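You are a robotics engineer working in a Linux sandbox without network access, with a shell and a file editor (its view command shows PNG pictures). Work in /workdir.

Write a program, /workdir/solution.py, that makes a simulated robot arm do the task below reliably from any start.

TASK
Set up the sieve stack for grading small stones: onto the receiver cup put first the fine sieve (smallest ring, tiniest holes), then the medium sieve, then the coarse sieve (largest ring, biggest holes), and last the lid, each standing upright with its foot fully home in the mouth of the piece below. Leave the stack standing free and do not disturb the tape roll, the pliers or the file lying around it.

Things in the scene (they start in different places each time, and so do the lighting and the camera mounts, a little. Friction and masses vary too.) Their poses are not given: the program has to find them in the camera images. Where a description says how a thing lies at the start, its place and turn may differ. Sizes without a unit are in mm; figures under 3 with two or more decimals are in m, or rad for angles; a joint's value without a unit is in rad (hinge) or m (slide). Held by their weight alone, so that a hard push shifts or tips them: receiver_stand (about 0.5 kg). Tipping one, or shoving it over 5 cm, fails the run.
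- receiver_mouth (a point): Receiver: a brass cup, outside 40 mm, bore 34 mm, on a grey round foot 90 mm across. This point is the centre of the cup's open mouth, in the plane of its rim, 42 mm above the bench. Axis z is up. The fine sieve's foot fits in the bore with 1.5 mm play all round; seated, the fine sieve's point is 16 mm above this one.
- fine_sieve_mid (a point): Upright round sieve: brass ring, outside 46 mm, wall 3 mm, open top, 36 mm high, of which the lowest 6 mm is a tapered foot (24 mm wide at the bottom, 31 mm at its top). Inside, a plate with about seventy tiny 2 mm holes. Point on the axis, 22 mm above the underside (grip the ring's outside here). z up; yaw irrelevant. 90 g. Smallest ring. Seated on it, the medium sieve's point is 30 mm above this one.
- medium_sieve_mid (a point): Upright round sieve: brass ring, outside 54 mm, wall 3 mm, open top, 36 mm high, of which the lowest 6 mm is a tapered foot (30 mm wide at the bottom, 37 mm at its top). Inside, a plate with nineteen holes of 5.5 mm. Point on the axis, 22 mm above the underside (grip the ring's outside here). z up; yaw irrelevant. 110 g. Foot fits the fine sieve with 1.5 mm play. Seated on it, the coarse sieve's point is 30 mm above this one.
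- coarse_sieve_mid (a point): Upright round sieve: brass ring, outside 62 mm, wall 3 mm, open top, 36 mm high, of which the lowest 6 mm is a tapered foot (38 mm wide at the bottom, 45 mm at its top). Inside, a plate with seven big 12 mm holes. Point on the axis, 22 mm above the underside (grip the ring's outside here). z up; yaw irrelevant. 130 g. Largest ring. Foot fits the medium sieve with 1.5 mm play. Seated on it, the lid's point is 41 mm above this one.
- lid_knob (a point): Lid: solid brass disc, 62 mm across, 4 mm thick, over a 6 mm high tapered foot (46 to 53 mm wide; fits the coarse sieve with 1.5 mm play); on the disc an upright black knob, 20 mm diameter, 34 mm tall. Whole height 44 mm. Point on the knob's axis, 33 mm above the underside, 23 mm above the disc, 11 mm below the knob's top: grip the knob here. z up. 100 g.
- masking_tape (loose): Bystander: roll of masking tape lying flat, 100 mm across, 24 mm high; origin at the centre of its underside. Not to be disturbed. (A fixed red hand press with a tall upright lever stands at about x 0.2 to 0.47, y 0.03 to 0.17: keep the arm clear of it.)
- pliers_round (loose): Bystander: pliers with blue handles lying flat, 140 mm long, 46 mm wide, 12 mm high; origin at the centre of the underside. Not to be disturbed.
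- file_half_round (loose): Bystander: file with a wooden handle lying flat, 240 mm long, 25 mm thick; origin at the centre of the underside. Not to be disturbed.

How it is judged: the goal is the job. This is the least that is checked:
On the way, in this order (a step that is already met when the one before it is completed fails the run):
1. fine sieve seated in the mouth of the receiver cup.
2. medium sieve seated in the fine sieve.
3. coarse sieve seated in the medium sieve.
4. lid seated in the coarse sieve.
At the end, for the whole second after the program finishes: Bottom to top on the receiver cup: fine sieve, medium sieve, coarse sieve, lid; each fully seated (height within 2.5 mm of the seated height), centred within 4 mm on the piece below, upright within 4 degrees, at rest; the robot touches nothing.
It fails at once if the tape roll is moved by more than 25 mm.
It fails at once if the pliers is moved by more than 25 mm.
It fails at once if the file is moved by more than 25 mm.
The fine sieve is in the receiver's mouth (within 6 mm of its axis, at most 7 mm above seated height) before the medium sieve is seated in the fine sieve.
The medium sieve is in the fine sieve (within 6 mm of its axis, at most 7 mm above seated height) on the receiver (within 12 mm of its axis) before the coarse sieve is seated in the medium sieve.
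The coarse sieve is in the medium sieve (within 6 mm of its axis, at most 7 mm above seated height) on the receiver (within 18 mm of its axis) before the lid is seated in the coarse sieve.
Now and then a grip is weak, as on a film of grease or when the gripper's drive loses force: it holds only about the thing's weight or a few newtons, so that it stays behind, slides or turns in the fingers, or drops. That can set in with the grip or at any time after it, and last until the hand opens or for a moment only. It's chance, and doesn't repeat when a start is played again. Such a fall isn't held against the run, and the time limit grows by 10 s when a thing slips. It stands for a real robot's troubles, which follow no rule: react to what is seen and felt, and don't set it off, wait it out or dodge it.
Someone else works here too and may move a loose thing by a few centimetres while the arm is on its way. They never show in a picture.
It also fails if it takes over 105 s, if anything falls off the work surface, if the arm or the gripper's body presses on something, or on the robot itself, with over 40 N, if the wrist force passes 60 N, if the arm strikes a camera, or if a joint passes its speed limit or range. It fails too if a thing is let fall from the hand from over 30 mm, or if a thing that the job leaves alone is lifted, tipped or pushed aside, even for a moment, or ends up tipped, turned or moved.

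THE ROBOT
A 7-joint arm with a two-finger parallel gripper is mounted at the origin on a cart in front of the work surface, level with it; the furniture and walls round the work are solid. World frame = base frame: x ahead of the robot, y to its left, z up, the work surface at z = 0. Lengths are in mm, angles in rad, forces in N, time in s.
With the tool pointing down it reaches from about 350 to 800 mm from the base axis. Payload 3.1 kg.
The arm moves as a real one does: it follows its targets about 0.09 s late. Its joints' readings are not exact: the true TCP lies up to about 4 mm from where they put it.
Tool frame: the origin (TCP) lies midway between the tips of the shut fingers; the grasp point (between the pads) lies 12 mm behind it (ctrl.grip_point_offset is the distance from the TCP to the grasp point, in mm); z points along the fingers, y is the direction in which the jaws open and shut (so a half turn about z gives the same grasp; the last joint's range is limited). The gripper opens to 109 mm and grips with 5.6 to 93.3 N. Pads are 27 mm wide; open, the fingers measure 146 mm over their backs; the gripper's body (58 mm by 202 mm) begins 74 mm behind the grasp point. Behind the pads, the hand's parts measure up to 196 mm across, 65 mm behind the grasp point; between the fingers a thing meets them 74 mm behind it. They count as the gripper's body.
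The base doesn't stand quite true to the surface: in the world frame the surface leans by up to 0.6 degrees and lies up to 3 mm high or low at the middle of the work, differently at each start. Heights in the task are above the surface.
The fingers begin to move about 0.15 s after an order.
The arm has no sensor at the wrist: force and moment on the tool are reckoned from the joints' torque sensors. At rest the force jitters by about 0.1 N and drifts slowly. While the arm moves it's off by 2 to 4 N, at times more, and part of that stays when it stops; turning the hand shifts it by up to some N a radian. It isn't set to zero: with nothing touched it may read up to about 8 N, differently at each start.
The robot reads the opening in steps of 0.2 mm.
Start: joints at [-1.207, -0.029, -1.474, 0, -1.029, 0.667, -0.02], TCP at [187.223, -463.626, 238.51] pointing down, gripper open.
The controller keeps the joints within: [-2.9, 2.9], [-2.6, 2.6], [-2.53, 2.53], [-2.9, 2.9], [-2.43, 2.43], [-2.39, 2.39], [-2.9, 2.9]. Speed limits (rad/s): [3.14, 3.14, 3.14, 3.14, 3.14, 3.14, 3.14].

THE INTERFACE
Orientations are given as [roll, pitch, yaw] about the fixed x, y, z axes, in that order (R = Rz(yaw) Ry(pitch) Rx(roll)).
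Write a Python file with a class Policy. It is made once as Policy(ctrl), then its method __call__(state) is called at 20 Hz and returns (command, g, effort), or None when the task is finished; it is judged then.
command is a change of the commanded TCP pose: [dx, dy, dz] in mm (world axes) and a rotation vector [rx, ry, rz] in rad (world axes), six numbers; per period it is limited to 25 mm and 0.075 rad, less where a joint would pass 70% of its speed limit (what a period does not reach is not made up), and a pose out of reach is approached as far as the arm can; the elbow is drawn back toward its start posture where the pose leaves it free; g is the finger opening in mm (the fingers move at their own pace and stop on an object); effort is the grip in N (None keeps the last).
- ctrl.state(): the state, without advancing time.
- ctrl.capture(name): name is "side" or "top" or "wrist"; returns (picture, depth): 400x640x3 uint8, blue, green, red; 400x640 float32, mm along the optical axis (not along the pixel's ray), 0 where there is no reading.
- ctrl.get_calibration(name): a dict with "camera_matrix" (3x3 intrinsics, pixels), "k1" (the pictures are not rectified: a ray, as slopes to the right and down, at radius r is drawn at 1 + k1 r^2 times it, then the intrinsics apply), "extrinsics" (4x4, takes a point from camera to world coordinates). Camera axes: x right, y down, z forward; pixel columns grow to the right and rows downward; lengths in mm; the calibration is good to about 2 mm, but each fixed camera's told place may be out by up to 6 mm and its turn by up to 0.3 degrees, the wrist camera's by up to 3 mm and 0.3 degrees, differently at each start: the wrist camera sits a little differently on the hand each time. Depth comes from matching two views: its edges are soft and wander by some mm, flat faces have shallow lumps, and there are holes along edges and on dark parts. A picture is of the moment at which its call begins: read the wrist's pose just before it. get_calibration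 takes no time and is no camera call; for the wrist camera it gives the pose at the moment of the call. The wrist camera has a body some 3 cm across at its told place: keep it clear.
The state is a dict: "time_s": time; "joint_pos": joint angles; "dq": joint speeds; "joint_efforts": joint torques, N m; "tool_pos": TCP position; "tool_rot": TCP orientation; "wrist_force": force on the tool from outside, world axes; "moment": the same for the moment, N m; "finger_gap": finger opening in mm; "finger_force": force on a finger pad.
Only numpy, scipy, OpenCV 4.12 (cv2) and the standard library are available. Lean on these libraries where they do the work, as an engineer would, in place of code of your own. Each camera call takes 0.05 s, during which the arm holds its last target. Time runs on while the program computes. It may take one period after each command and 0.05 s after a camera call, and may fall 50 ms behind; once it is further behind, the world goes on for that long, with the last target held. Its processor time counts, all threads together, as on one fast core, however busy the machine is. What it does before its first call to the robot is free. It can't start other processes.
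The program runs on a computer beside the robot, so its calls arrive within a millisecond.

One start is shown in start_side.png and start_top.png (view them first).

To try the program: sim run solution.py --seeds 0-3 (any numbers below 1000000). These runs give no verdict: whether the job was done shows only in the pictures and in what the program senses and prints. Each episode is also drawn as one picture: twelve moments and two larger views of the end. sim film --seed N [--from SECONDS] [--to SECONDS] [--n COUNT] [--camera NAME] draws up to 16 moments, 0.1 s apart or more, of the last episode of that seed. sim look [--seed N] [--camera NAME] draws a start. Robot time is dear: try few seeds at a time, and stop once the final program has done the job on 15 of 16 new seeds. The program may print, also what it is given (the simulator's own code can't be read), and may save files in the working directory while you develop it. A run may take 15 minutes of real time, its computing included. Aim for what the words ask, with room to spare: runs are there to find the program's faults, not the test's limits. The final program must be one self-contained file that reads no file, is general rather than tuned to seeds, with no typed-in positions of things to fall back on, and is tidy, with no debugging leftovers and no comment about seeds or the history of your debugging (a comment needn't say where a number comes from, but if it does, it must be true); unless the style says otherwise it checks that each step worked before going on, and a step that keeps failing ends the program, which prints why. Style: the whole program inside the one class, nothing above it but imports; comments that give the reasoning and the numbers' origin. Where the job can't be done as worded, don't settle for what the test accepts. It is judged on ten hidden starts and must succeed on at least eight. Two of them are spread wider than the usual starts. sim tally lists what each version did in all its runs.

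View /workdir/start_side.png

View /workdir/start_top.png

```bash
cd /workdir; ls -la; sim --help; sim run --help; sim look --help; sim film --help; nproc; python3 -c "import cv2,scipy,numpy;print(cv2.__version__,scipy.__version__,numpy.__version__)"
```

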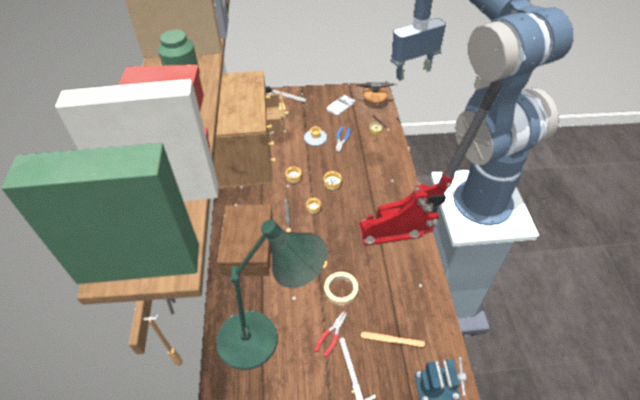

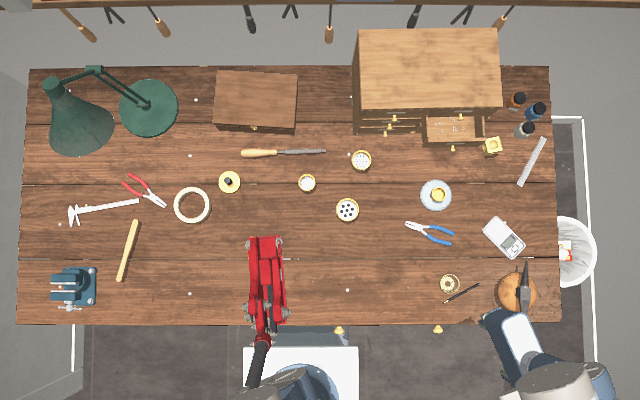

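```text
total 824
drwxr-xr-x  3 agent agent   4096 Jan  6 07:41 .
drwxr-xr-x 23 root  root    4096 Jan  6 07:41 ..
drwxr-xr-x  2 agent agent   4096 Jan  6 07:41 pics
-rw-r--r--  1 agent agent 413442 Jan  1  1970 start_side.png
-rw-r--r--  1 agent agent 416817 Jan  1  1970 start_top.png
usage: sim [-h] {run,look,film,tally} ...

positional arguments:
  {run,look,film,tally}

options:
  -h, --help            show this help message and exit
usage: sim run [-h] [--seeds SEEDS] [--film] program

positional arguments:
  program

options:
  -h, --help     show this help message and exit
  --seeds SEEDS
  --film
usage: sim look [-h] [--seed SEED] [--camera CAMERA]

options:
  -h, --help       show this help message and exit
  --seed SEED
  --camera CAMERA
usage: sim film [-h] [--seed SEED] [--from START] [--to STOP] [--n N]
                [--camera CAMERA]

options:
  -h, --help       show this help message and exit
  --seed SEED
  --from START
  --to STOP
  --n N
  --camera CAMERA
4
4.12.0 1.16.1 2.3.5
```

```bash
cd /workdir; for s in 1 2 3; do sim look --seed $s --camera top; done; sim look --seed 1 --camera wrist; ls pics
mkdir -p data
cat > probe.py <<'E'
import numpy as np, pickle, time, os
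class Policy:
    def __init__(s, ctrl):
        s.c=ctrl
    def __call__(s, st):
        d={'st':st,'off':s.c.grip_point_offset}
        for n in ('top','side','wrist'):
            cal=s.c.get_calibration(n); d[n]=(s.c.capture(n),cal)
            print(n,cal)
        print(st, [a for a in dir(s.c) if a[0]!='_'])
        k=len(os.listdir('/workdir/data'))
        pickle.dump(d,open('/workdir/data/p%d.pkl'%k,'wb'))
        return None
E
sim run probe.py --seeds 0-1; ls data pics
```

```text
picture: /workdir/pics/look_1.png
picture: /workdir/pics/look_2.png
picture: /workdir/pics/look_3.png
picture: /workdir/pics/look_4.png
look_1.png
look_2.png
look_3.png
look_4.png
seed 0: ran (1.45 s)
  peaks (forces smoothed over 0.04 s; joint_speed as a share of its limit): {'wrist_N': 0.06, 'joint_speed': 0.0}
  printed:
    top {'camera_matrix': array([[493.47307216,   0.        , 317.25177776],
           [  0.        , 493.47307216, 203.1036827 ],
           [  0.        ,   0.        ,   1.        ]]), 'k1': -0.05356531338026076, 'extrinsics': array([[ 2.66976463e-03, -9.95581649e-01,  9.38618787e-02,
             4.17490037e+02],
           [-9.99989199e-01, -2.30084923e-03,  4.03840752e-03,
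            -3.58638752e+01],
           [-3.80460239e-03, -9.38716464e-02, -9.95577038e-01,
             1.36924049e+03],
           [ 0.00000000e+00,  0.00000000e+00,  0.00000000e+00,
             1.00000000e+00]])}
    side {'camera_matrix': array([[468.55140574,   0.        , 329.03817854],
           [  0.        , 468.55140574, 196.07462759],
           [  0.        ,   0.        ,   1.        ]]), 'k1': -0.06851410366684521, 'extrinsics': array([[-9.94153236e-01,  8.62063474e-02, -6.50216117e-02,
             6.24937753e+02],
           [ 1.07789847e-01,  7.56737196e-01, -6.44771405e-01,
             9.86315428e+02],
           [-6.37911559e-03, -6.48010248e-01, -7.61604901e-01,
             1.29511604e+03],
           [ 0.00000000e+00,  0.00000000e+00,  0.00000000e+00,
             1.00000000e+00]])}
    wrist {'camera_matrix': array([[311.60784637,   0.        , 322.16835882],
           [  0.        , 311.60784637, 198.38802821],
           [  0.        ,   0.        ,   1.        ]]), 'k1': -0.020196699346032677, 'extrinsics': array([[-9.27294572e-01, -3.58377591e-01, -1.08121591e-01,
             2.29007558e+02],
           [-3.74327908e-01,  8.86339111e-01,  2.72546504e-01,
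            -5.37568972e+02],
           [-1.84216447e-03,  2.93203823e-01, -9.56048181e-01,
             4.10468036e+02],
           [ 0.00000000e+00,  0.00000000e+00,  0.00000000e+00,
             1.00000000e+00]])}
    {'time_s': 0.0, 'joint_pos': array([-1.20700925e+00, -2.18049295e-02, -1.47452446e+00,  1.43087754e-03,
           -1.03195149e+00,  6.67290927e-01, -1.99503834e-02]), 'dq': array([-0.00095218, -0.00051739, -0.00045019,  0.00012342,  0.00074734,
            0.00153737, -0.00018757]), 'joint_efforts': array([-1.18209020e+00, -5.01737795e+01,  5.44352045e+01, -3.78453337e+00,
            4.37134141e+00, -3.53380029e-01, -4.78312213e-02]), 'tool_pos': array([ 187.04126573, -461.21633803,  234.53640399]), 'tool_rot': array([ 3.13996508, -0.01033876,  1.95471812]), 'wrist_force': array([ 1.80317696,  1.3690008 , -2.15932582]), 'moment': array([ 0.24198217, -0.41257354, -0.05984775]), 'finger_force': 0.0, 'finger_gap': 109.386} ['MotionError', 'capture', 'get_calibration', 'grip_point_offset', 'state']
seed 1: ran (1.45 s)
  peaks (forces smoothed over 0.04 s; joint_speed as a share of its limit): {'wrist_N': 0.63, 'joint_speed': 0.0}
  printed:
    top {'camera_matrix': array([[493.47307216,   0.        , 317.25177776],
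           [  0.        , 493.47307216, 203.1036827 ],
           [  0.        ,   0.        ,   1.        ]]), 'k1': -0.05356531338026076, 'extrinsics': array([[-1.92279354e-02, -9.97938384e-01,  6.12312615e-02,
             4.28309630e+02],
           [-9.99797343e-01,  1.88262374e-02, -7.13057025e-03,
            -3.81874674e+01],
           [ 5.96311549e-03, -6.13559587e-02, -9.98098135e-01,
             1.36274187e+03],
           [ 0.00000000e+00,  0.00000000e+00,  0.00000000e+00,
             1.00000000e+00]])}
    side {'camera_matrix': array([[468.55140574,   0.        , 329.03817854],
           [  0.        , 468.55140574, 196.07462759],
           [  0.        ,   0.        ,   1.        ]]), 'k1': -0.06851410366684521, 'extrinsics': array([[-9.92582824e-01,  9.03923855e-02, -8.12930179e-02,
             6.53140451e+02],
           [ 1.21527332e-01,  7.55541482e-01, -6.43729895e-01,
             9.99217474e+02],
           [ 3.23196638e-03, -6.48834560e-01, -7.60922643e-01,
             1.30821507e+03],
           [ 0.00000000e+00,  0.00000000e+00,  0.00000000e+00,
             1.00000000e+00]])}
    wrist {'camera_matrix': array([[311.60784637,   0.        , 322.16835882],
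           [  0.        , 311.60784637, 198.38802821],
           [  0.        ,   0.        ,   1.        ]]), 'k1': -0.020196699346032677, 'extrinsics': array([[-9.27342546e-01, -3.56994704e-01, -1.12207770e-01,
             2.27857708e+02],
           [-3.74208237e-01,  8.83057450e-01,  2.83156734e-01,
            -5.34780946e+02],
           [-1.99954709e-03,  3.04572359e-01, -9.52487102e-01,
             4.03315776e+02],
           [ 0.00000000e+00,  0.00000000e+00,  0.00000000e+00,
             1.00000000e+00]])}
    {'time_s': 0.0, 'joint_pos': array([-1.20706118e+00, -2.19593292e-02, -1.48634666e+00,  1.27601751e-03,
           -1.03158891e+00,  6.67187660e-01, -2.00129888e-02]), 'dq': array([-0.00039974, -0.0056597 ,  0.00815749,  0.00021137,  0.00364312,
           -0.00124234,  0.00049718]), 'joint_efforts': array([  1.00167294, -49.12913736,  49.0652966 ,  -2.08705045,
             2.9542979 ,   0.47604475,   0.05947069]), 'tool_pos': array([ 185.21969509, -456.71447063,  228.71012868]), 'tool_rot': array([ 3.13989207, -0.02154142,  1.95471199]), 'wrist_force': array([-0.37540032, -2.80003063, -0.59714586]), 'moment': array([-0.11572683, -0.00056112,  0.05652885]), 'finger_force': 0.0, 'finger_gap': 109.386} ['MotionError', 'capture', 'get_calibration', 'grip_point_offset', 'state']
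2 run
data:
p0.pkl
p1.pkl

pics:
look_1.png
look_2.png
look_3.png
look_4.png
```

```bash
cd /workdir; cat > v.py <<'E'
import pickle,cv2,numpy as np
ims=[cv2.imread('pics/look_%d.png'%i) for i in (1,2,3,4)]
print([i.shape for i in ims])
cv2.imwrite('pics/m.png',np.vstack([np.hstack(ims[:2]),np.hstack(ims[2:])]))
d=pickle.load(open('data/p0.pkl','rb'))
(im,dep),cal=d['top']
K=cal['camera_matrix'];T=cal['extrinsics']
v,u=np.mgrid[:400,:640]
x=(u-K[0,2])/K[0,0];y=(v-K[1,2])/K[1,1]
r=1+cal['k1']*(x*x+y*y); x/=r;y/=r
P=np.dstack([x*dep,y*dep,dep])@T[:3,:3].T+T[:3,3]
h=np.clip((P[...,2]+10)*4,0,255).astype(np.uint8);h=cv2.applyColorMap(h,cv2.COLORMAP_JET);h[dep==0]=0
cv2.imwrite('pics/d.png',cv2.resize(np.vstack([im[110:290,150:500],h[110:290,150:500]]),None,fx=3.5,fy=3.5,interpolation=cv2.INTER_NEAREST))
E
python3 v.py
```

View /workdir/pics/m.png

View /workdir/pics/d.png

```text
[(400, 640, 3), (400, 640, 3), (400, 640, 3), (400, 640, 3)]
```

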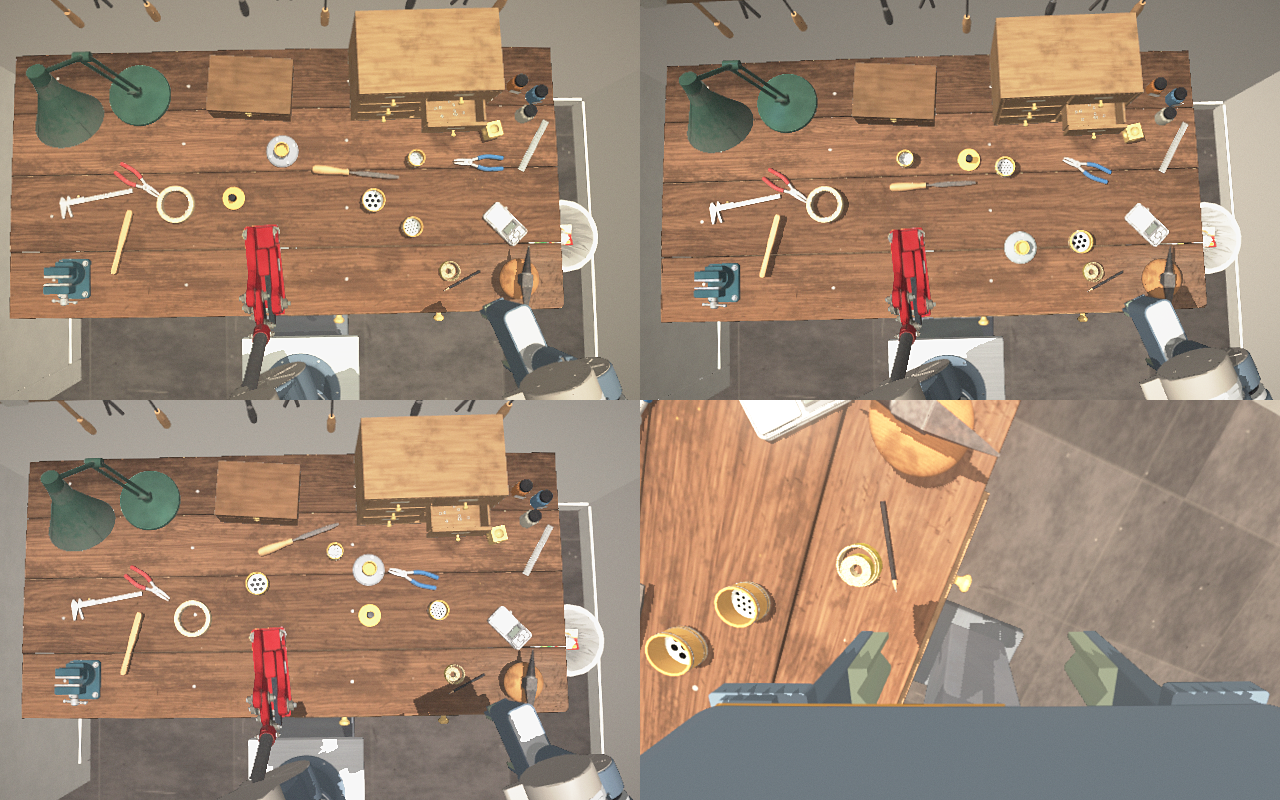

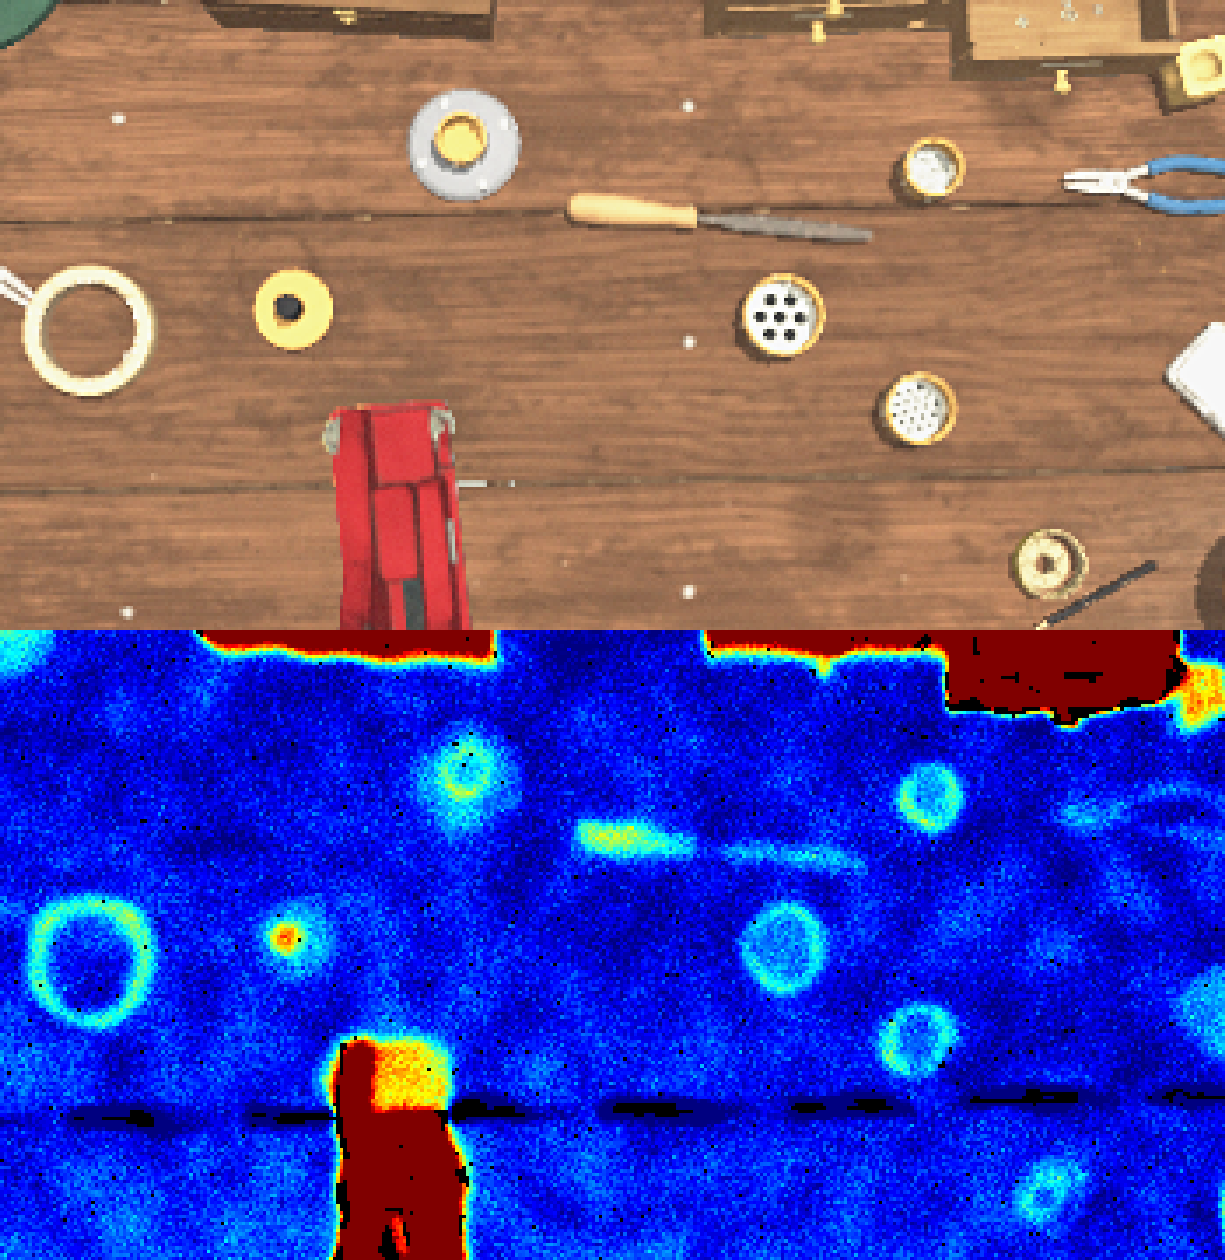

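```bash
cd /workdir; for s in 4 5 6 7 8 9 10 11 12; do sim look --seed $s --camera top; done >/dev/null; cat > v.py <<'E'
import pickle,cv2,numpy as np
ims=[cv2.imread('pics/look_%d.png'%i)[80:320,140:560] for i in range(5,14)]
cv2.imwrite('pics/m.png',cv2.resize(np.vstack([np.hstack(ims[i:i+3]) for i in (0,3,6)]),None,fx=1.3,fy=1.3))
d=pickle.load(open('data/p0.pkl','rb'))
import matplotlib; matplotlib.use('Agg'); import matplotlib.pyplot as plt
fig,ax=plt.subplots(2,2,figsize=(16,13))
for n in ('top','side'):
  (im,dep),cal=d[n]
  K=cal['camera_matrix'];T=cal['extrinsics']
  v,u=np.mgrid[:400,:640]
  x=(u-K[0,2])/K[0,0];y=(v-K[1,2])/K[1,1]
  r=1+cal['k1']*(x*x+y*y); x/=r;y/=r
  P=np.dstack([x*dep,y*dep,dep])@T[:3,:3].T+T[:3,3]
  m=(dep>0)&(P[...,2]>-20)&(P[...,0]<1100)&(abs(P[...,1])<700)
  p=P[m];c=im[m][:,::-1]/255;o=np.argsort(p[:,2])
  ax[0,n=='side'].scatter(-p[o,1],p[o,0],c=np.clip(p[o,2],0,500),s=3,cmap='nipy_spectral')
  k=(p[:,1]>0)&(p[:,1]<250);ax[1,0].scatter(p[k,0],p[k,2],c=c[k],s=3)
  k=(p[:,1]<-100)&(p[:,1]>-480);ax[1,1].scatter(p[k,0],p[k,2],c=c[k],s=3)
for a in ax.flat:a.set_aspect('equal');a.grid()
plt.tight_layout();plt.savefig('pics/d.png',dpi=90)
print(d['off'])
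E
python3 v.py
```

View /workdir/pics/m.png

View /workdir/pics/d.png

```text
Traceback (most recent call last):
  File "/workdir/v.py", line 5, in <module>
    import matplotlib; matplotlib.use('Agg'); import matplotlib.pyplot as plt
    ^^^^^^^^^^^^^^^^^
ModuleNotFoundError: No module named 'matplotlib'
```

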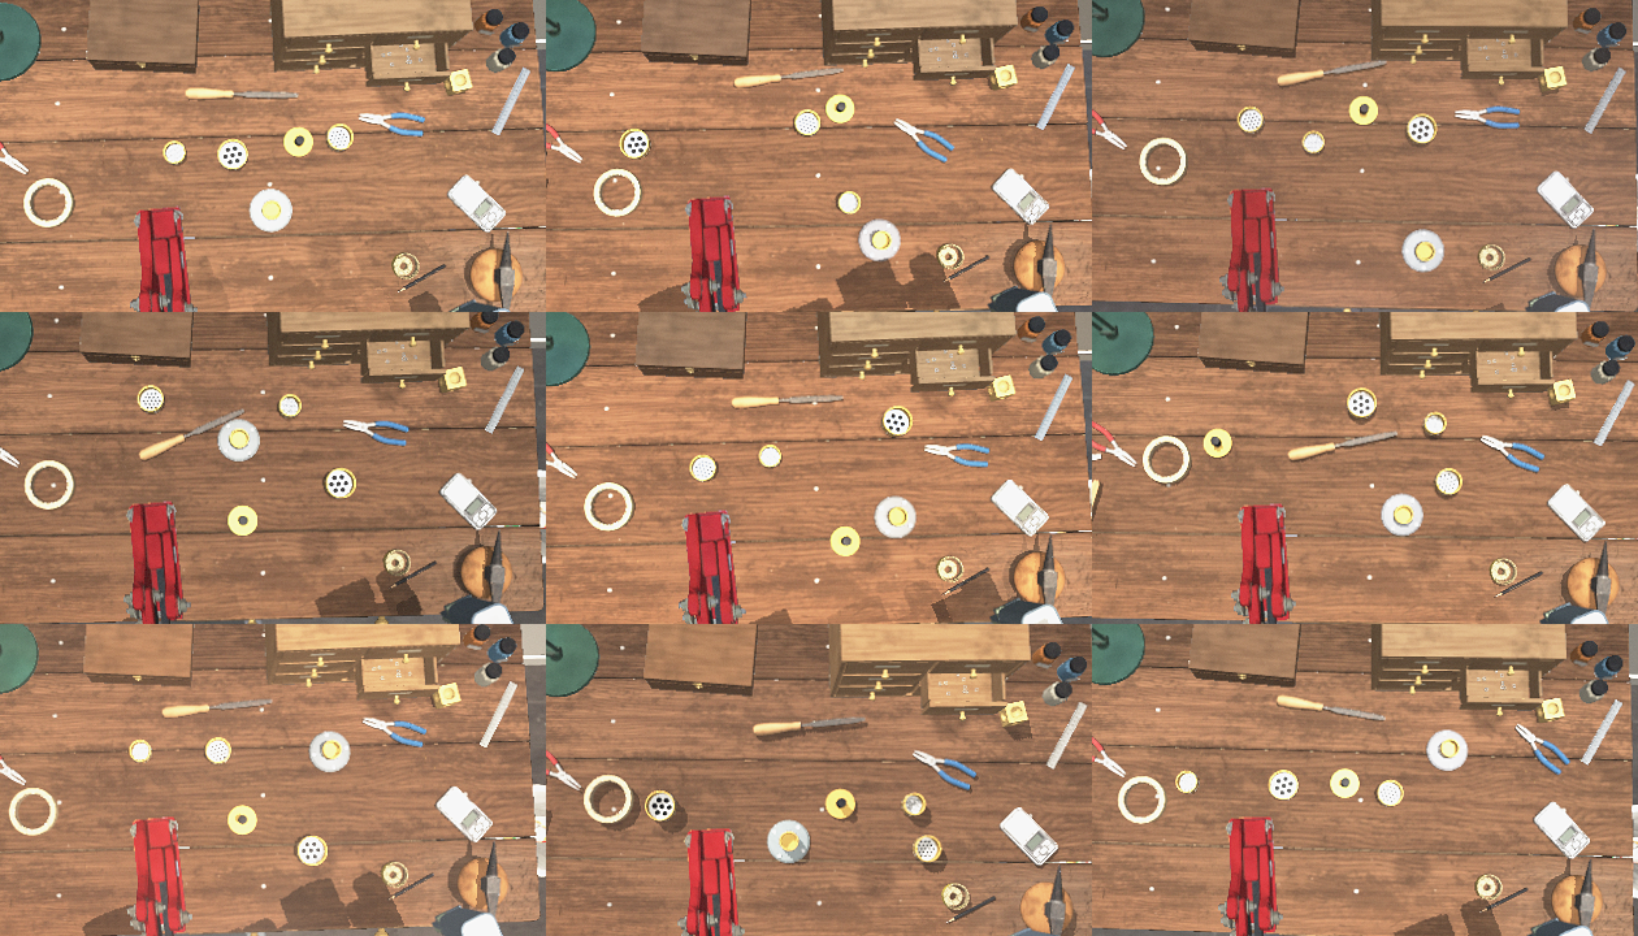

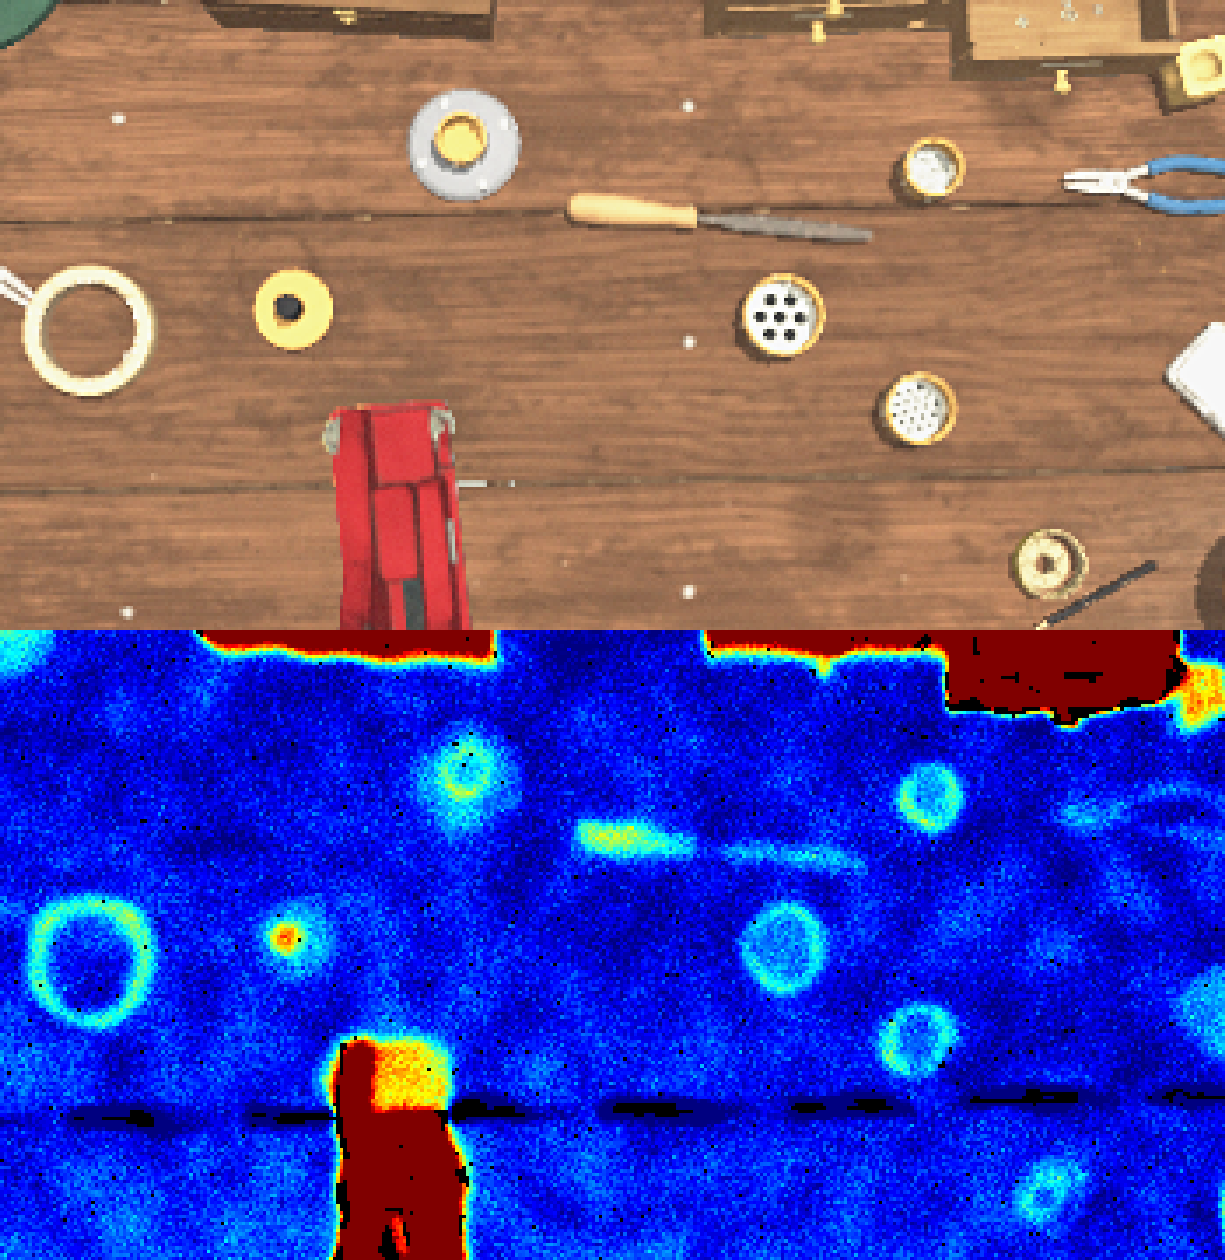

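```bash
cd /workdir; cat > v.py <<'E'
import pickle,cv2,numpy as np
d=pickle.load(open('data/p0.pkl','rb'))
def canvas(w,h,ox,oy,sx):
    a=np.full((h,w,3),255,np.uint8)
    for t in range(-1000,1200,100):
        cv2.line(a,(ox+sx*t,0),(ox+sx*t,h),(200,200,200));cv2.putText(a,str(t),(ox+sx*t,12),0,.4,(0,0,0))
        cv2.line(a,(0,oy-t),(w,oy-t),(200,200,200));cv2.putText(a,str(t),(0,oy-t),0,.4,(0,0,0))
    return a
A=canvas(1400,900,700,1000,-1);B=canvas(1000,700,0,650,1);C=canvas(400,700,350,650,-1)
def put(a,u,v,c):
    for x,y,k in zip(u,v,c): cv2.circle(a,(int(x),int(y)),2,tuple(int(t) for t in k),-1)
Ps=[];Cs=[]
for n in ('top','side'):
  (im,dep),cal=d[n]
  K=cal['camera_matrix'];T=cal['extrinsics']
  v,u=np.mgrid[:400,:640]
  x=(u-K[0,2])/K[0,0];y=(v-K[1,2])/K[1,1]
  r=1+cal['k1']*(x*x+y*y); x/=r;y/=r
  P=np.dstack([x*dep,y*dep,dep])@T[:3,:3].T+T[:3,3]
  m=(dep>0)&(P[...,2]>12)&(P[...,0]<1000)&(abs(P[...,1])<700)
  Ps.append(P[m]);Cs.append(im[m])
p=np.vstack(Ps);c=np.vstack(Cs);o=np.argsort(p[:,2]);p=p[o];c=c[o]
col=cv2.applyColorMap(np.clip(p[:,2]/400*255,0,255).astype(np.uint8)[:,None],cv2.COLORMAP_TURBO)[:,0]
put(A,700-p[:,1],1000-p[:,0],col)
k=(p[:,1]>0)&(p[:,1]<250);put(B,p[k,0],650-p[k,2],c[k])
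k=(p[:,0]>120)&(p[:,0]<550);put(C,350-p[k,1],650-p[k,2],c[k])
cv2.imwrite('pics/d.png',np.vstack([A,np.hstack([B,C])]))
print(d['off'])
cv2.imwrite('pics/m.png',cv2.resize(d['side'][0][0][:,250:],None,fx=3,fy=3,interpolation=cv2.INTER_CUBIC))
E
python3 v.py
```

View /workdir/pics/d.png

View /workdir/pics/m.png

```text
11.5
```

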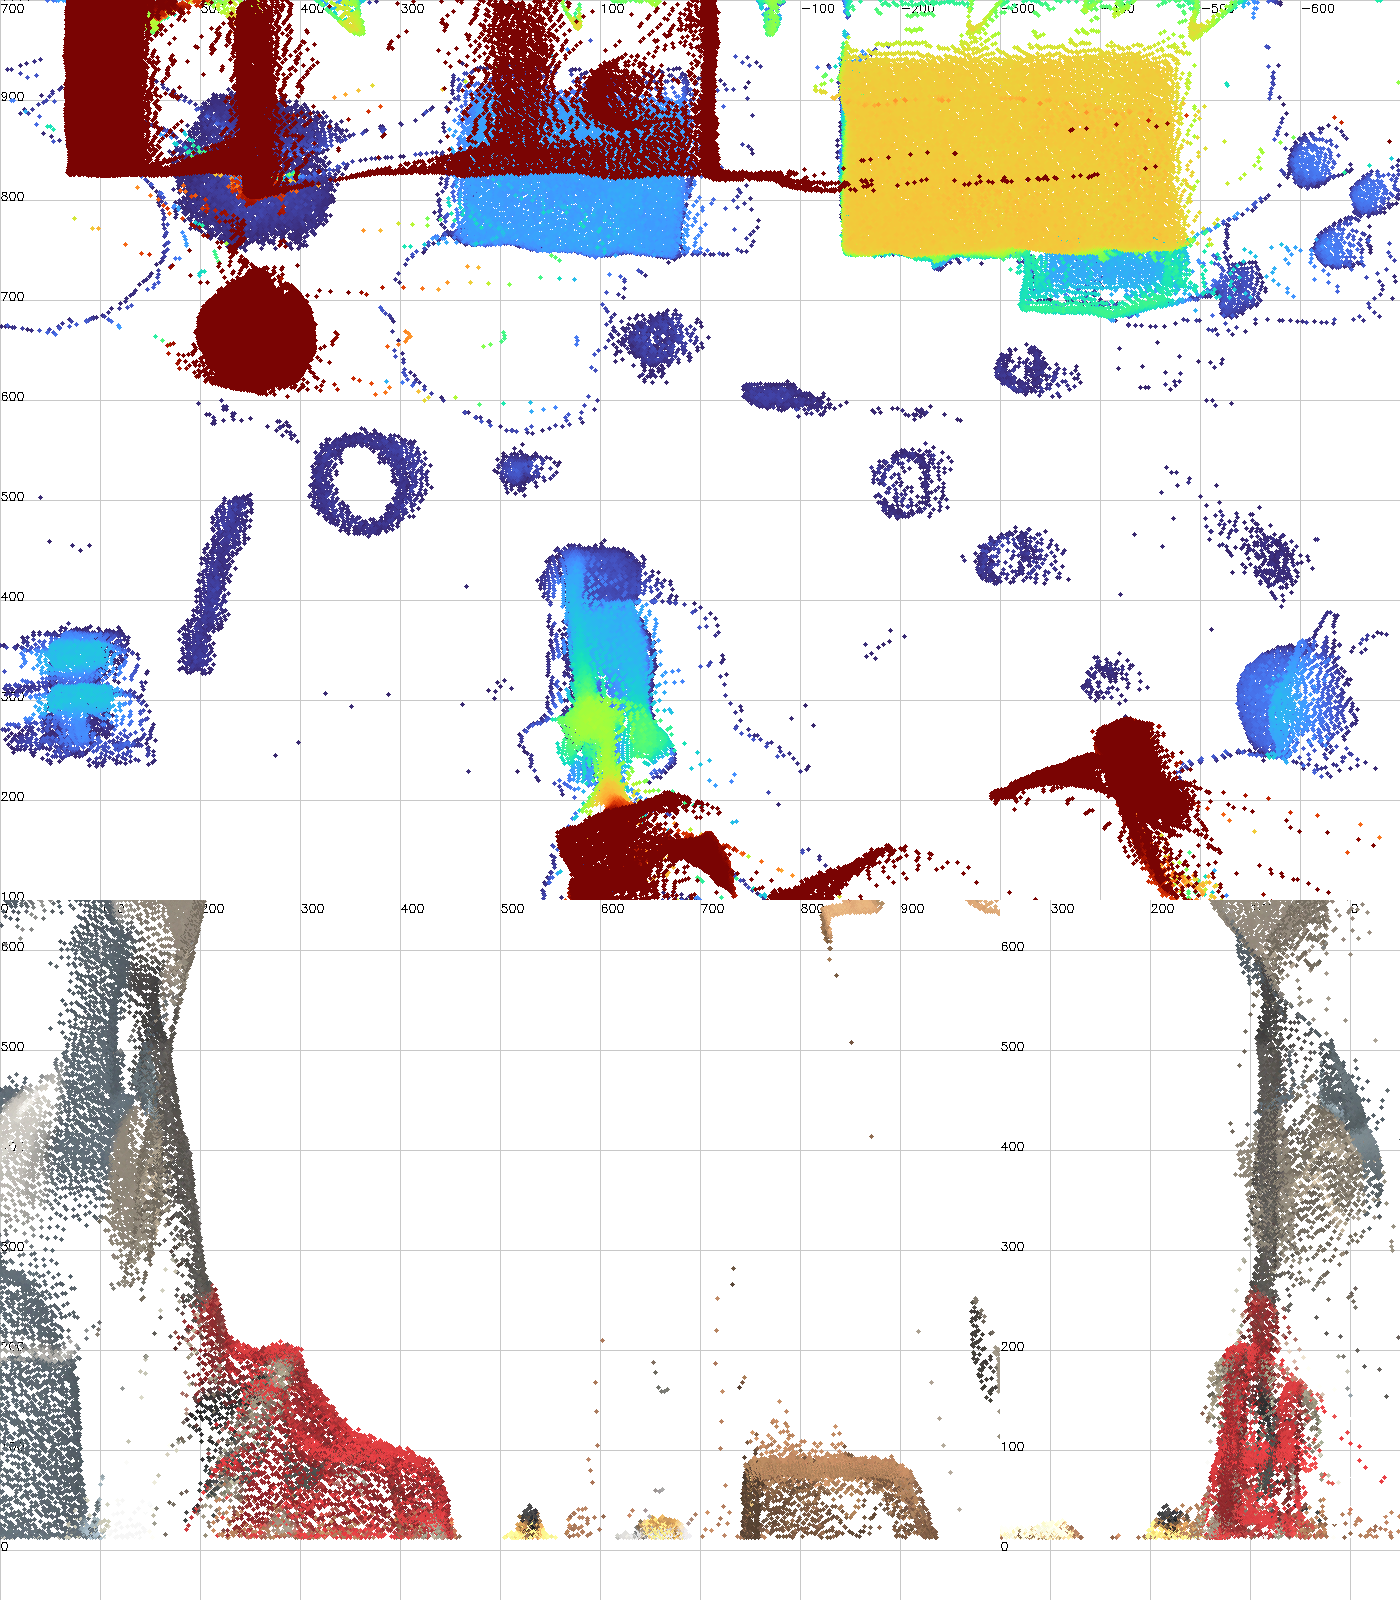

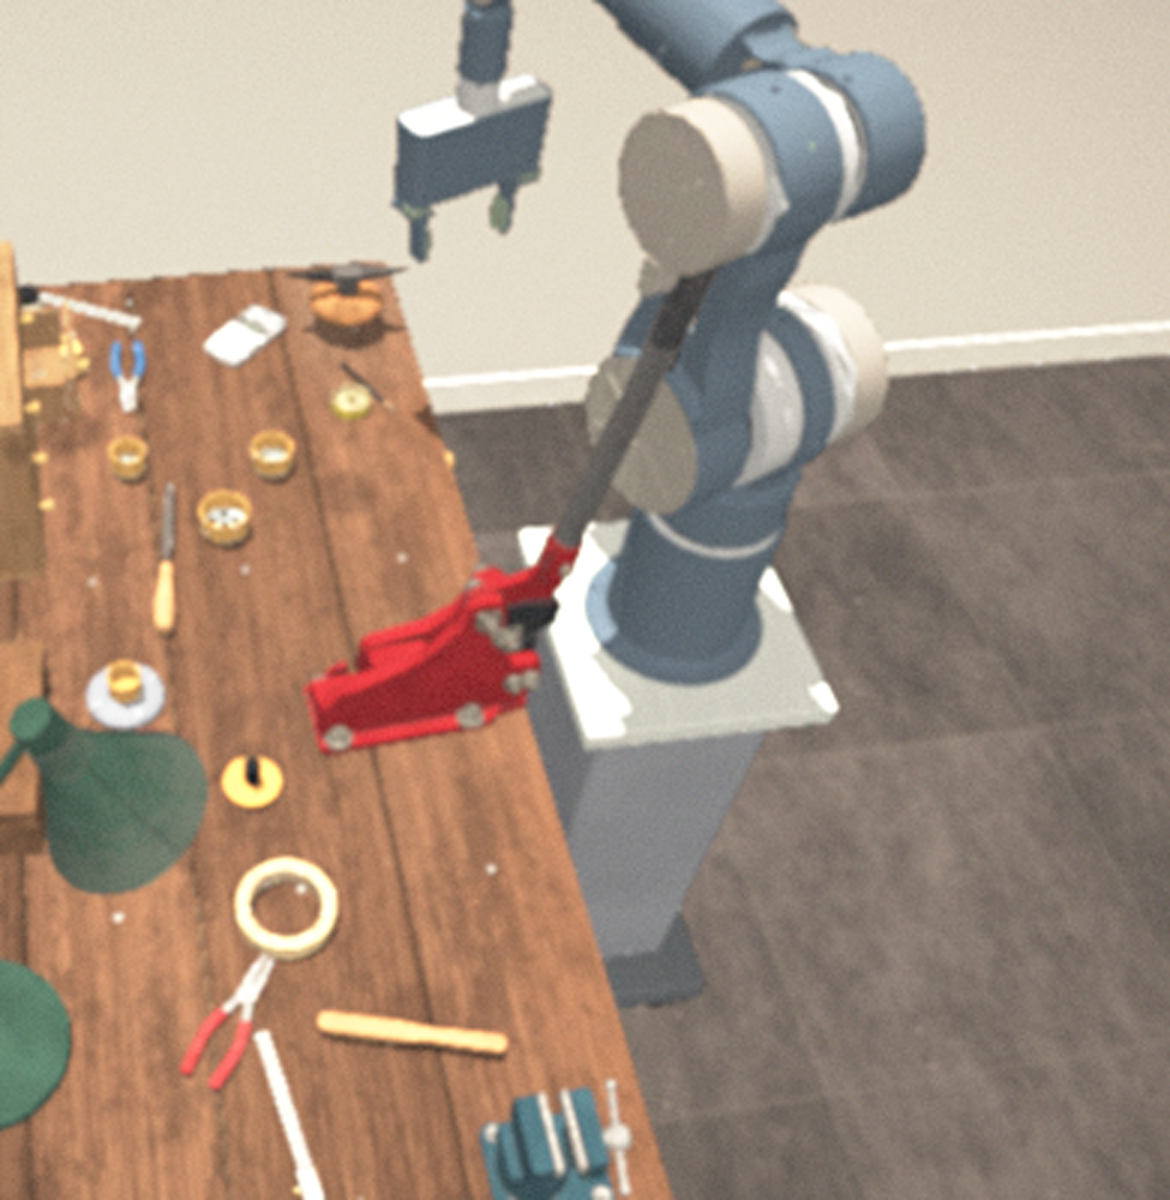

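```bash
cd /workdir; cat > probe2.py <<'E'
import numpy as np, pickle
from scipy.spatial.transform import Rotation as Ro
class Policy:
    def __init__(s, ctrl):
        s.c=ctrl; s.g=109; s.e=30; s.gen=None; s.log=[]; s.shots=[]
    def __call__(s, st):
        s.st=st
        if s.gen is None:
            s.p=st['tool_pos'].copy(); s.R=Ro.from_euler('xyz',st['tool_rot']); s.gen=s.run()
        s.log.append((st,s.p.copy(),s.g))
        r=next(s.gen,None)
        if r is None: pickle.dump((s.log,s.shots),open('/workdir/data/probe2.pkl','wb'))
        return r
    def wait(s,n):
        for i in range(n): yield np.zeros(6),s.g,s.e
    def move(s,p,yaw,v=250):
        p=np.array(p,float);p0=s.p.copy();R0=s.R;rv=(Ro.from_euler('xyz',[np.pi,0,yaw])*R0.inv()).as_rotvec()
        n=int(max(np.linalg.norm(p-p0)/v*1.5,np.linalg.norm(rv)/0.8*1.5,0.5)*20)
        for i in range(1,n+1):
            t=i/n;a=t*t*(3-2*t);q=p0+a*(p-p0);R=Ro.from_rotvec(rv*a)*R0
            d=np.r_[q-s.p,(R*s.R.inv()).as_rotvec()];s.p=q;s.R=R
            yield d,s.g,s.e
        yield from s.wait(8)
        print(s.p,s.st['tool_pos'].round(1),s.st['tool_rot'].round(3),s.st['joint_pos'].round(2),s.st['wrist_force'].round(1))
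    def shot(s,tag,names=('wrist',)):
        for n in names:
            st=s.c.state();cal=s.c.get_calibration(n);s.shots.append((tag,n,st,cal,s.c.capture(n)))
    def run(s):
        Y=np.pi
        s.shot('start',('wrist','side','top'))
        yield from s.wait(10)
        print(s.p,s.st['tool_pos'])
        yield from s.move([445,-305,120],Y-.6); s.shot('med120')
        yield from s.move([445,-305,65],Y-.6); s.shot('med65')
        yield from s.move([520,-205,65],Y-.6); s.shot('coarse65')
        yield from s.move([630,-320,65],Y+1.0); s.shot('fine65',('wrist','side','top'))
        yield from s.move([600,-100,90],Y+1.0); s.shot('mid',('wrist','side','top'))
        yield from s.move([650,-30,90],Y+1.0); s.shot('mid',('wrist','side','top'))
        yield from s.move([600,45,90],Y); s.shot('recv',('wrist','side','top'))
        yield from s.move([530,185,90],Y); s.shot('lid',('wrist','side','top'))
        yield from s.move([520,-205,90],Y-.6)
        s.g=90
        yield from s.move([520,-205,12],Y-.6,100); s.shot('around')
        s.g=0
        yield from s.wait(20); s.shot('held')
        yield from s.move([520,-205,40],Y-.6,100); s.shot('held up')
        yield from s.move([520,-205,12],Y-.6,100)
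        s.g=90
        yield from s.wait(15)
        yield from s.move([520,-205,90],Y-.6)
E
sim run probe2.py --seeds 1; ls pics
```

```text
seed 1: stopped at 7.63 s: the force at the wrist passed 60 N (7.63 s)
  peaks (forces smoothed over 0.04 s; joint_speed as a share of its limit): {'wrist_N': 61.38, 'joint_speed': 0.27}
  printed:
    [ 185.21969509 -456.71447063  228.71012868] [ 185.18654255 -456.61975455  228.62093974]
    [ 445. -305.  120.] [ 446.9 -312.1  129.8] [-3.139  0.021  2.542] [-0.63  0.13 -1.54 -0.   -0.9   0.54 -0.03] [-0.8  1.2 -1.4]
    [ 445. -305.   65.] [ 447.2 -312.4   74.9] [-3.139  0.023  2.542] [-0.63  0.19 -1.6  -0.   -0.86  0.47 -0.03] [ 0.1  2.4 -2.3]
    [ 520. -205.   65.] [ 521.7 -212.4   74.8] [-3.14   0.021  2.541] [-0.4   0.24 -1.54 -0.01 -0.84  0.5   0.2 ] [ 2.   0.5 -0.2]
seed 1 drawn, picture: /workdir/pics/film_3_1.png
1 run
d.png
film_3_1.png
look_1.png
look_10.png
look_11.png
look_12.png
look_13.png
look_2.png
look_3.png
look_4.png
look_5.png
look_6.png
look_7.png
look_8.png
look_9.png
m.png
```

View /workdir/pics/film_3_1.png

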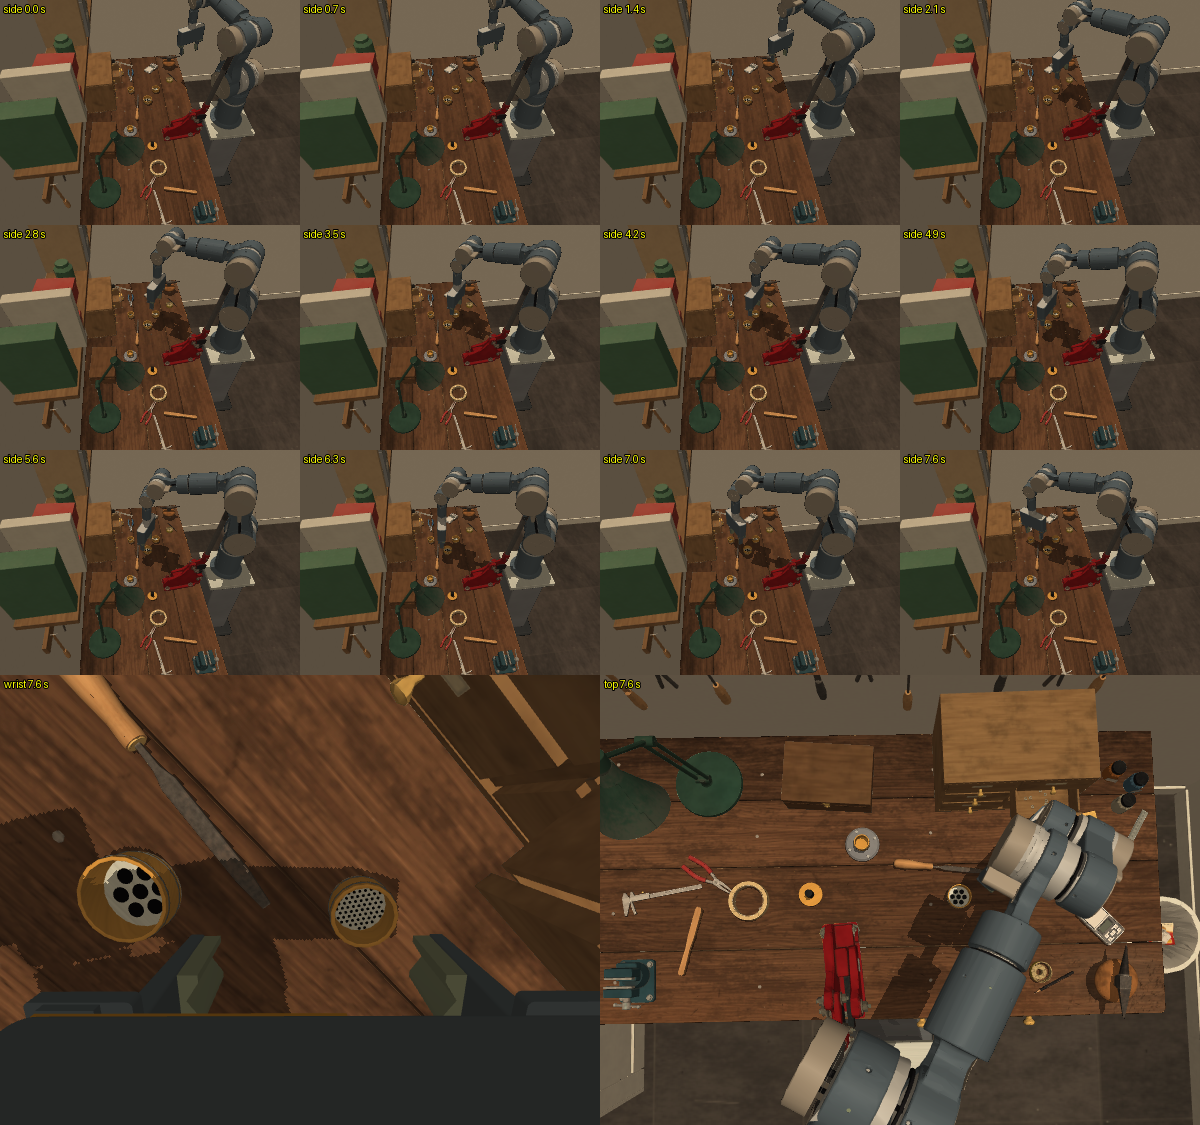

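```bash
cd /workdir; python3 - <<'E'
s=open('probe2.py').read()
s=s.replace("s.p=st['tool_pos'].copy(); s.R=Ro.from_euler('xyz',st['tool_rot'])","s.p=np.array([187.223,-463.626,238.51]); s.R=Ro.from_euler('xyz',[np.pi,0,1.9546])")
s=s.replace("r=next(s.gen,None)","r=next(s.gen,None)\n        if np.linalg.norm(st['wrist_force'])>25: r=None; print('force',st)")
i=s.index("        yield from s.move([445,-305,120]")
s=s[:i]+'''        yield from s.move([445,-305,120],Y-.6); s.shot('med120')
        yield from s.move([445,-305,60],Y-.6); s.shot('med60')
        yield from s.move([400,-275,60],Y-.6); s.shot('med60 under cam')
        yield from s.move([520,-205,60],Y-.6); s.shot('coarse60')
        s.g=90
        yield from s.move([520,-205,12],Y-.6,100); s.shot('around')
        s.g=0
        yield from s.wait(20); s.shot('held')
        yield from s.move([520,-205,40],Y-.6,100); s.shot('held up')
        yield from s.move([520,-205,12],Y-.6,100)
        s.g=90
        yield from s.wait(15)
        yield from s.move([520,-205,90],Y-.6)
        yield from s.move([600,-320,90],Y); s.shot('fine',('wrist','side','top'))
        yield from s.move([600,-100,90],Y); s.shot('mid',('wrist','side','top'))
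        yield from s.move([530,185,90],Y,150); s.shot('lid',('wrist','side','top'))
        yield from s.move([530,185,60],Y,150); s.shot('lid',('wrist',))
        s.g=50
        yield from s.move([530,185,22],Y,100); s.shot('lid',('wrist','side','top'))
        s.g=0
        yield from s.wait(20); s.shot('lid held')
        s.g=50
        yield from s.wait(15)
        yield from s.move([530,185,90],Y,150)
        s.g=109
        yield from s.move([600,45,70],Y,150); s.shot('recv',('wrist','side','top'))
        yield from s.move([660,45,70],Y,100); s.shot('recv',('wrist','side','top'))
        yield from s.move([680,200,70],Y,80); s.shot('far',('wrist','side','top'))
'''
open('probe2.py','w').write(s)
E
sim run probe2.py --seeds 1
```

```text
seed 1: ran (32.15 s, 0.1 s of it while the program computed)
  peaks (forces smoothed over 0.04 s; joint_speed as a share of its limit): {'wrist_N': 11.4, 'joint_speed': 0.31}
  printed:
    [ 187.223 -463.626  238.51 ] [ 185.18654255 -456.61975455  228.62093974]
    [ 445. -305.  120.] [ 444.8 -305.1  120. ] [-3.141 -0.     2.542] [-0.62  0.15 -1.54 -0.   -0.9   0.55 -0.02] [-0.6  0.6 -0.9]
    [ 445. -305.   60.] [ 445.3 -305.6   60.2] [-3.141e+00  1.000e-03  2.542e+00] [-0.62  0.21 -1.6  -0.   -0.85  0.47 -0.02] [ 0.6  2.3 -1.4]
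    [ 400. -275.   60.] [ 400.1 -275.    59.7] [3.141 0.    2.542] [-0.62  0.06 -1.76  0.   -0.91  0.41 -0.02] [2.7 0.1 1.5]
    [ 520. -205.   60.] [ 520.2 -205.1   60.3] [3.141 0.    2.541] [-0.39  0.27 -1.54  0.   -0.83  0.5   0.21] [ 1.   0.9 -1.7]
    [ 520. -205.   12.] [ 520.1 -205.4   11.7] [-3.142  0.     2.541] [-0.39  0.33 -1.58 -0.   -0.79  0.45  0.21] [ 0.5 -0.  -0.9]
    [ 520. -205.   40.] [ 520.  -205.1   40.3] [-3.141  0.     2.542] [-0.39  0.29 -1.56 -0.   -0.82  0.47  0.21] [ 1.5  1.8 -2.6]
    [ 520. -205.   12.] [ 520.2 -205.2   11.8] [-3.141  0.     2.542] [-0.39  0.33 -1.57 -0.   -0.79  0.44  0.21] [ 1.  -0.6  3.6]
    [ 520. -205.   90.] [ 519.1 -204.6   89.2] [-3.141e+00 -2.000e-03  2.541e+00] [-0.39  0.24 -1.52  0.   -0.86  0.53  0.21] [ 2.2 -0.4 -1.6]
    [ 600. -320.   90.] [ 599.8 -319.2   89.7] [ 3.141e+00 -1.000e-03 -3.141e+00] [-0.5   0.59 -1.1   0.   -0.73  0.73 -0.5 ] [ 2.2  2.6 -0.5]
    [ 600. -100.   90.] [ 600.1 -100.2   90.4] [3.142e+00 1.000e-03 3.141e+00] [-0.18  0.38 -1.35  0.   -0.81  0.6  -0.18] [ 1.5  1.4 -1.6]
    [530. 185.  90.] [530.  184.9  89.9] [-3.142 -0.     3.141] [ 0.32  0.24 -1.51 -0.   -0.86  0.53  0.32] [ 1.3  1.5 -0.5]
    [530. 185.  60.] [530.  185.   59.7] [-3.141  0.    -3.142] [ 0.32  0.28 -1.53 -0.   -0.83  0.5   0.32] [-0.   1.4 -1.5]
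    [530. 185.  22.] [530.2 185.1  21.8] [ 3.142e+00  1.000e-03 -3.142e+00] [ 0.32  0.32 -1.56 -0.   -0.8   0.46  0.32] [0.2 1.  1.3]
    [530. 185.  90.] [529.6 185.1  90. ] [-3.142e+00 -1.000e-03 -3.142e+00] [ 0.32  0.24 -1.51  0.   -0.86  0.53  0.32] [ 2.4  2.9 -1.5]
    [600.  45.  70.] [599.9  45.   69.9] [-3.142 -0.    -3.141] [ 0.06  0.38 -1.4  -0.   -0.8   0.57  0.06] [ 3.3  4.4 -1.4]
    [660.  45.  70.] [660.  45.  70.] [-3.142 -0.    -3.142] [ 0.05  0.55 -1.18 -0.   -0.74  0.67  0.05] [ 1.7  1.  -1.7]
    [680. 200.  70.] [680.  199.9  70. ] [-3.142 -0.     3.141] [ 0.27  0.7  -1.   -0.   -0.68  0.76  0.27] [ 2.7  4.3 -1.8]
seed 1 drawn, picture: /workdir/pics/film_4_1.png
1 run
```

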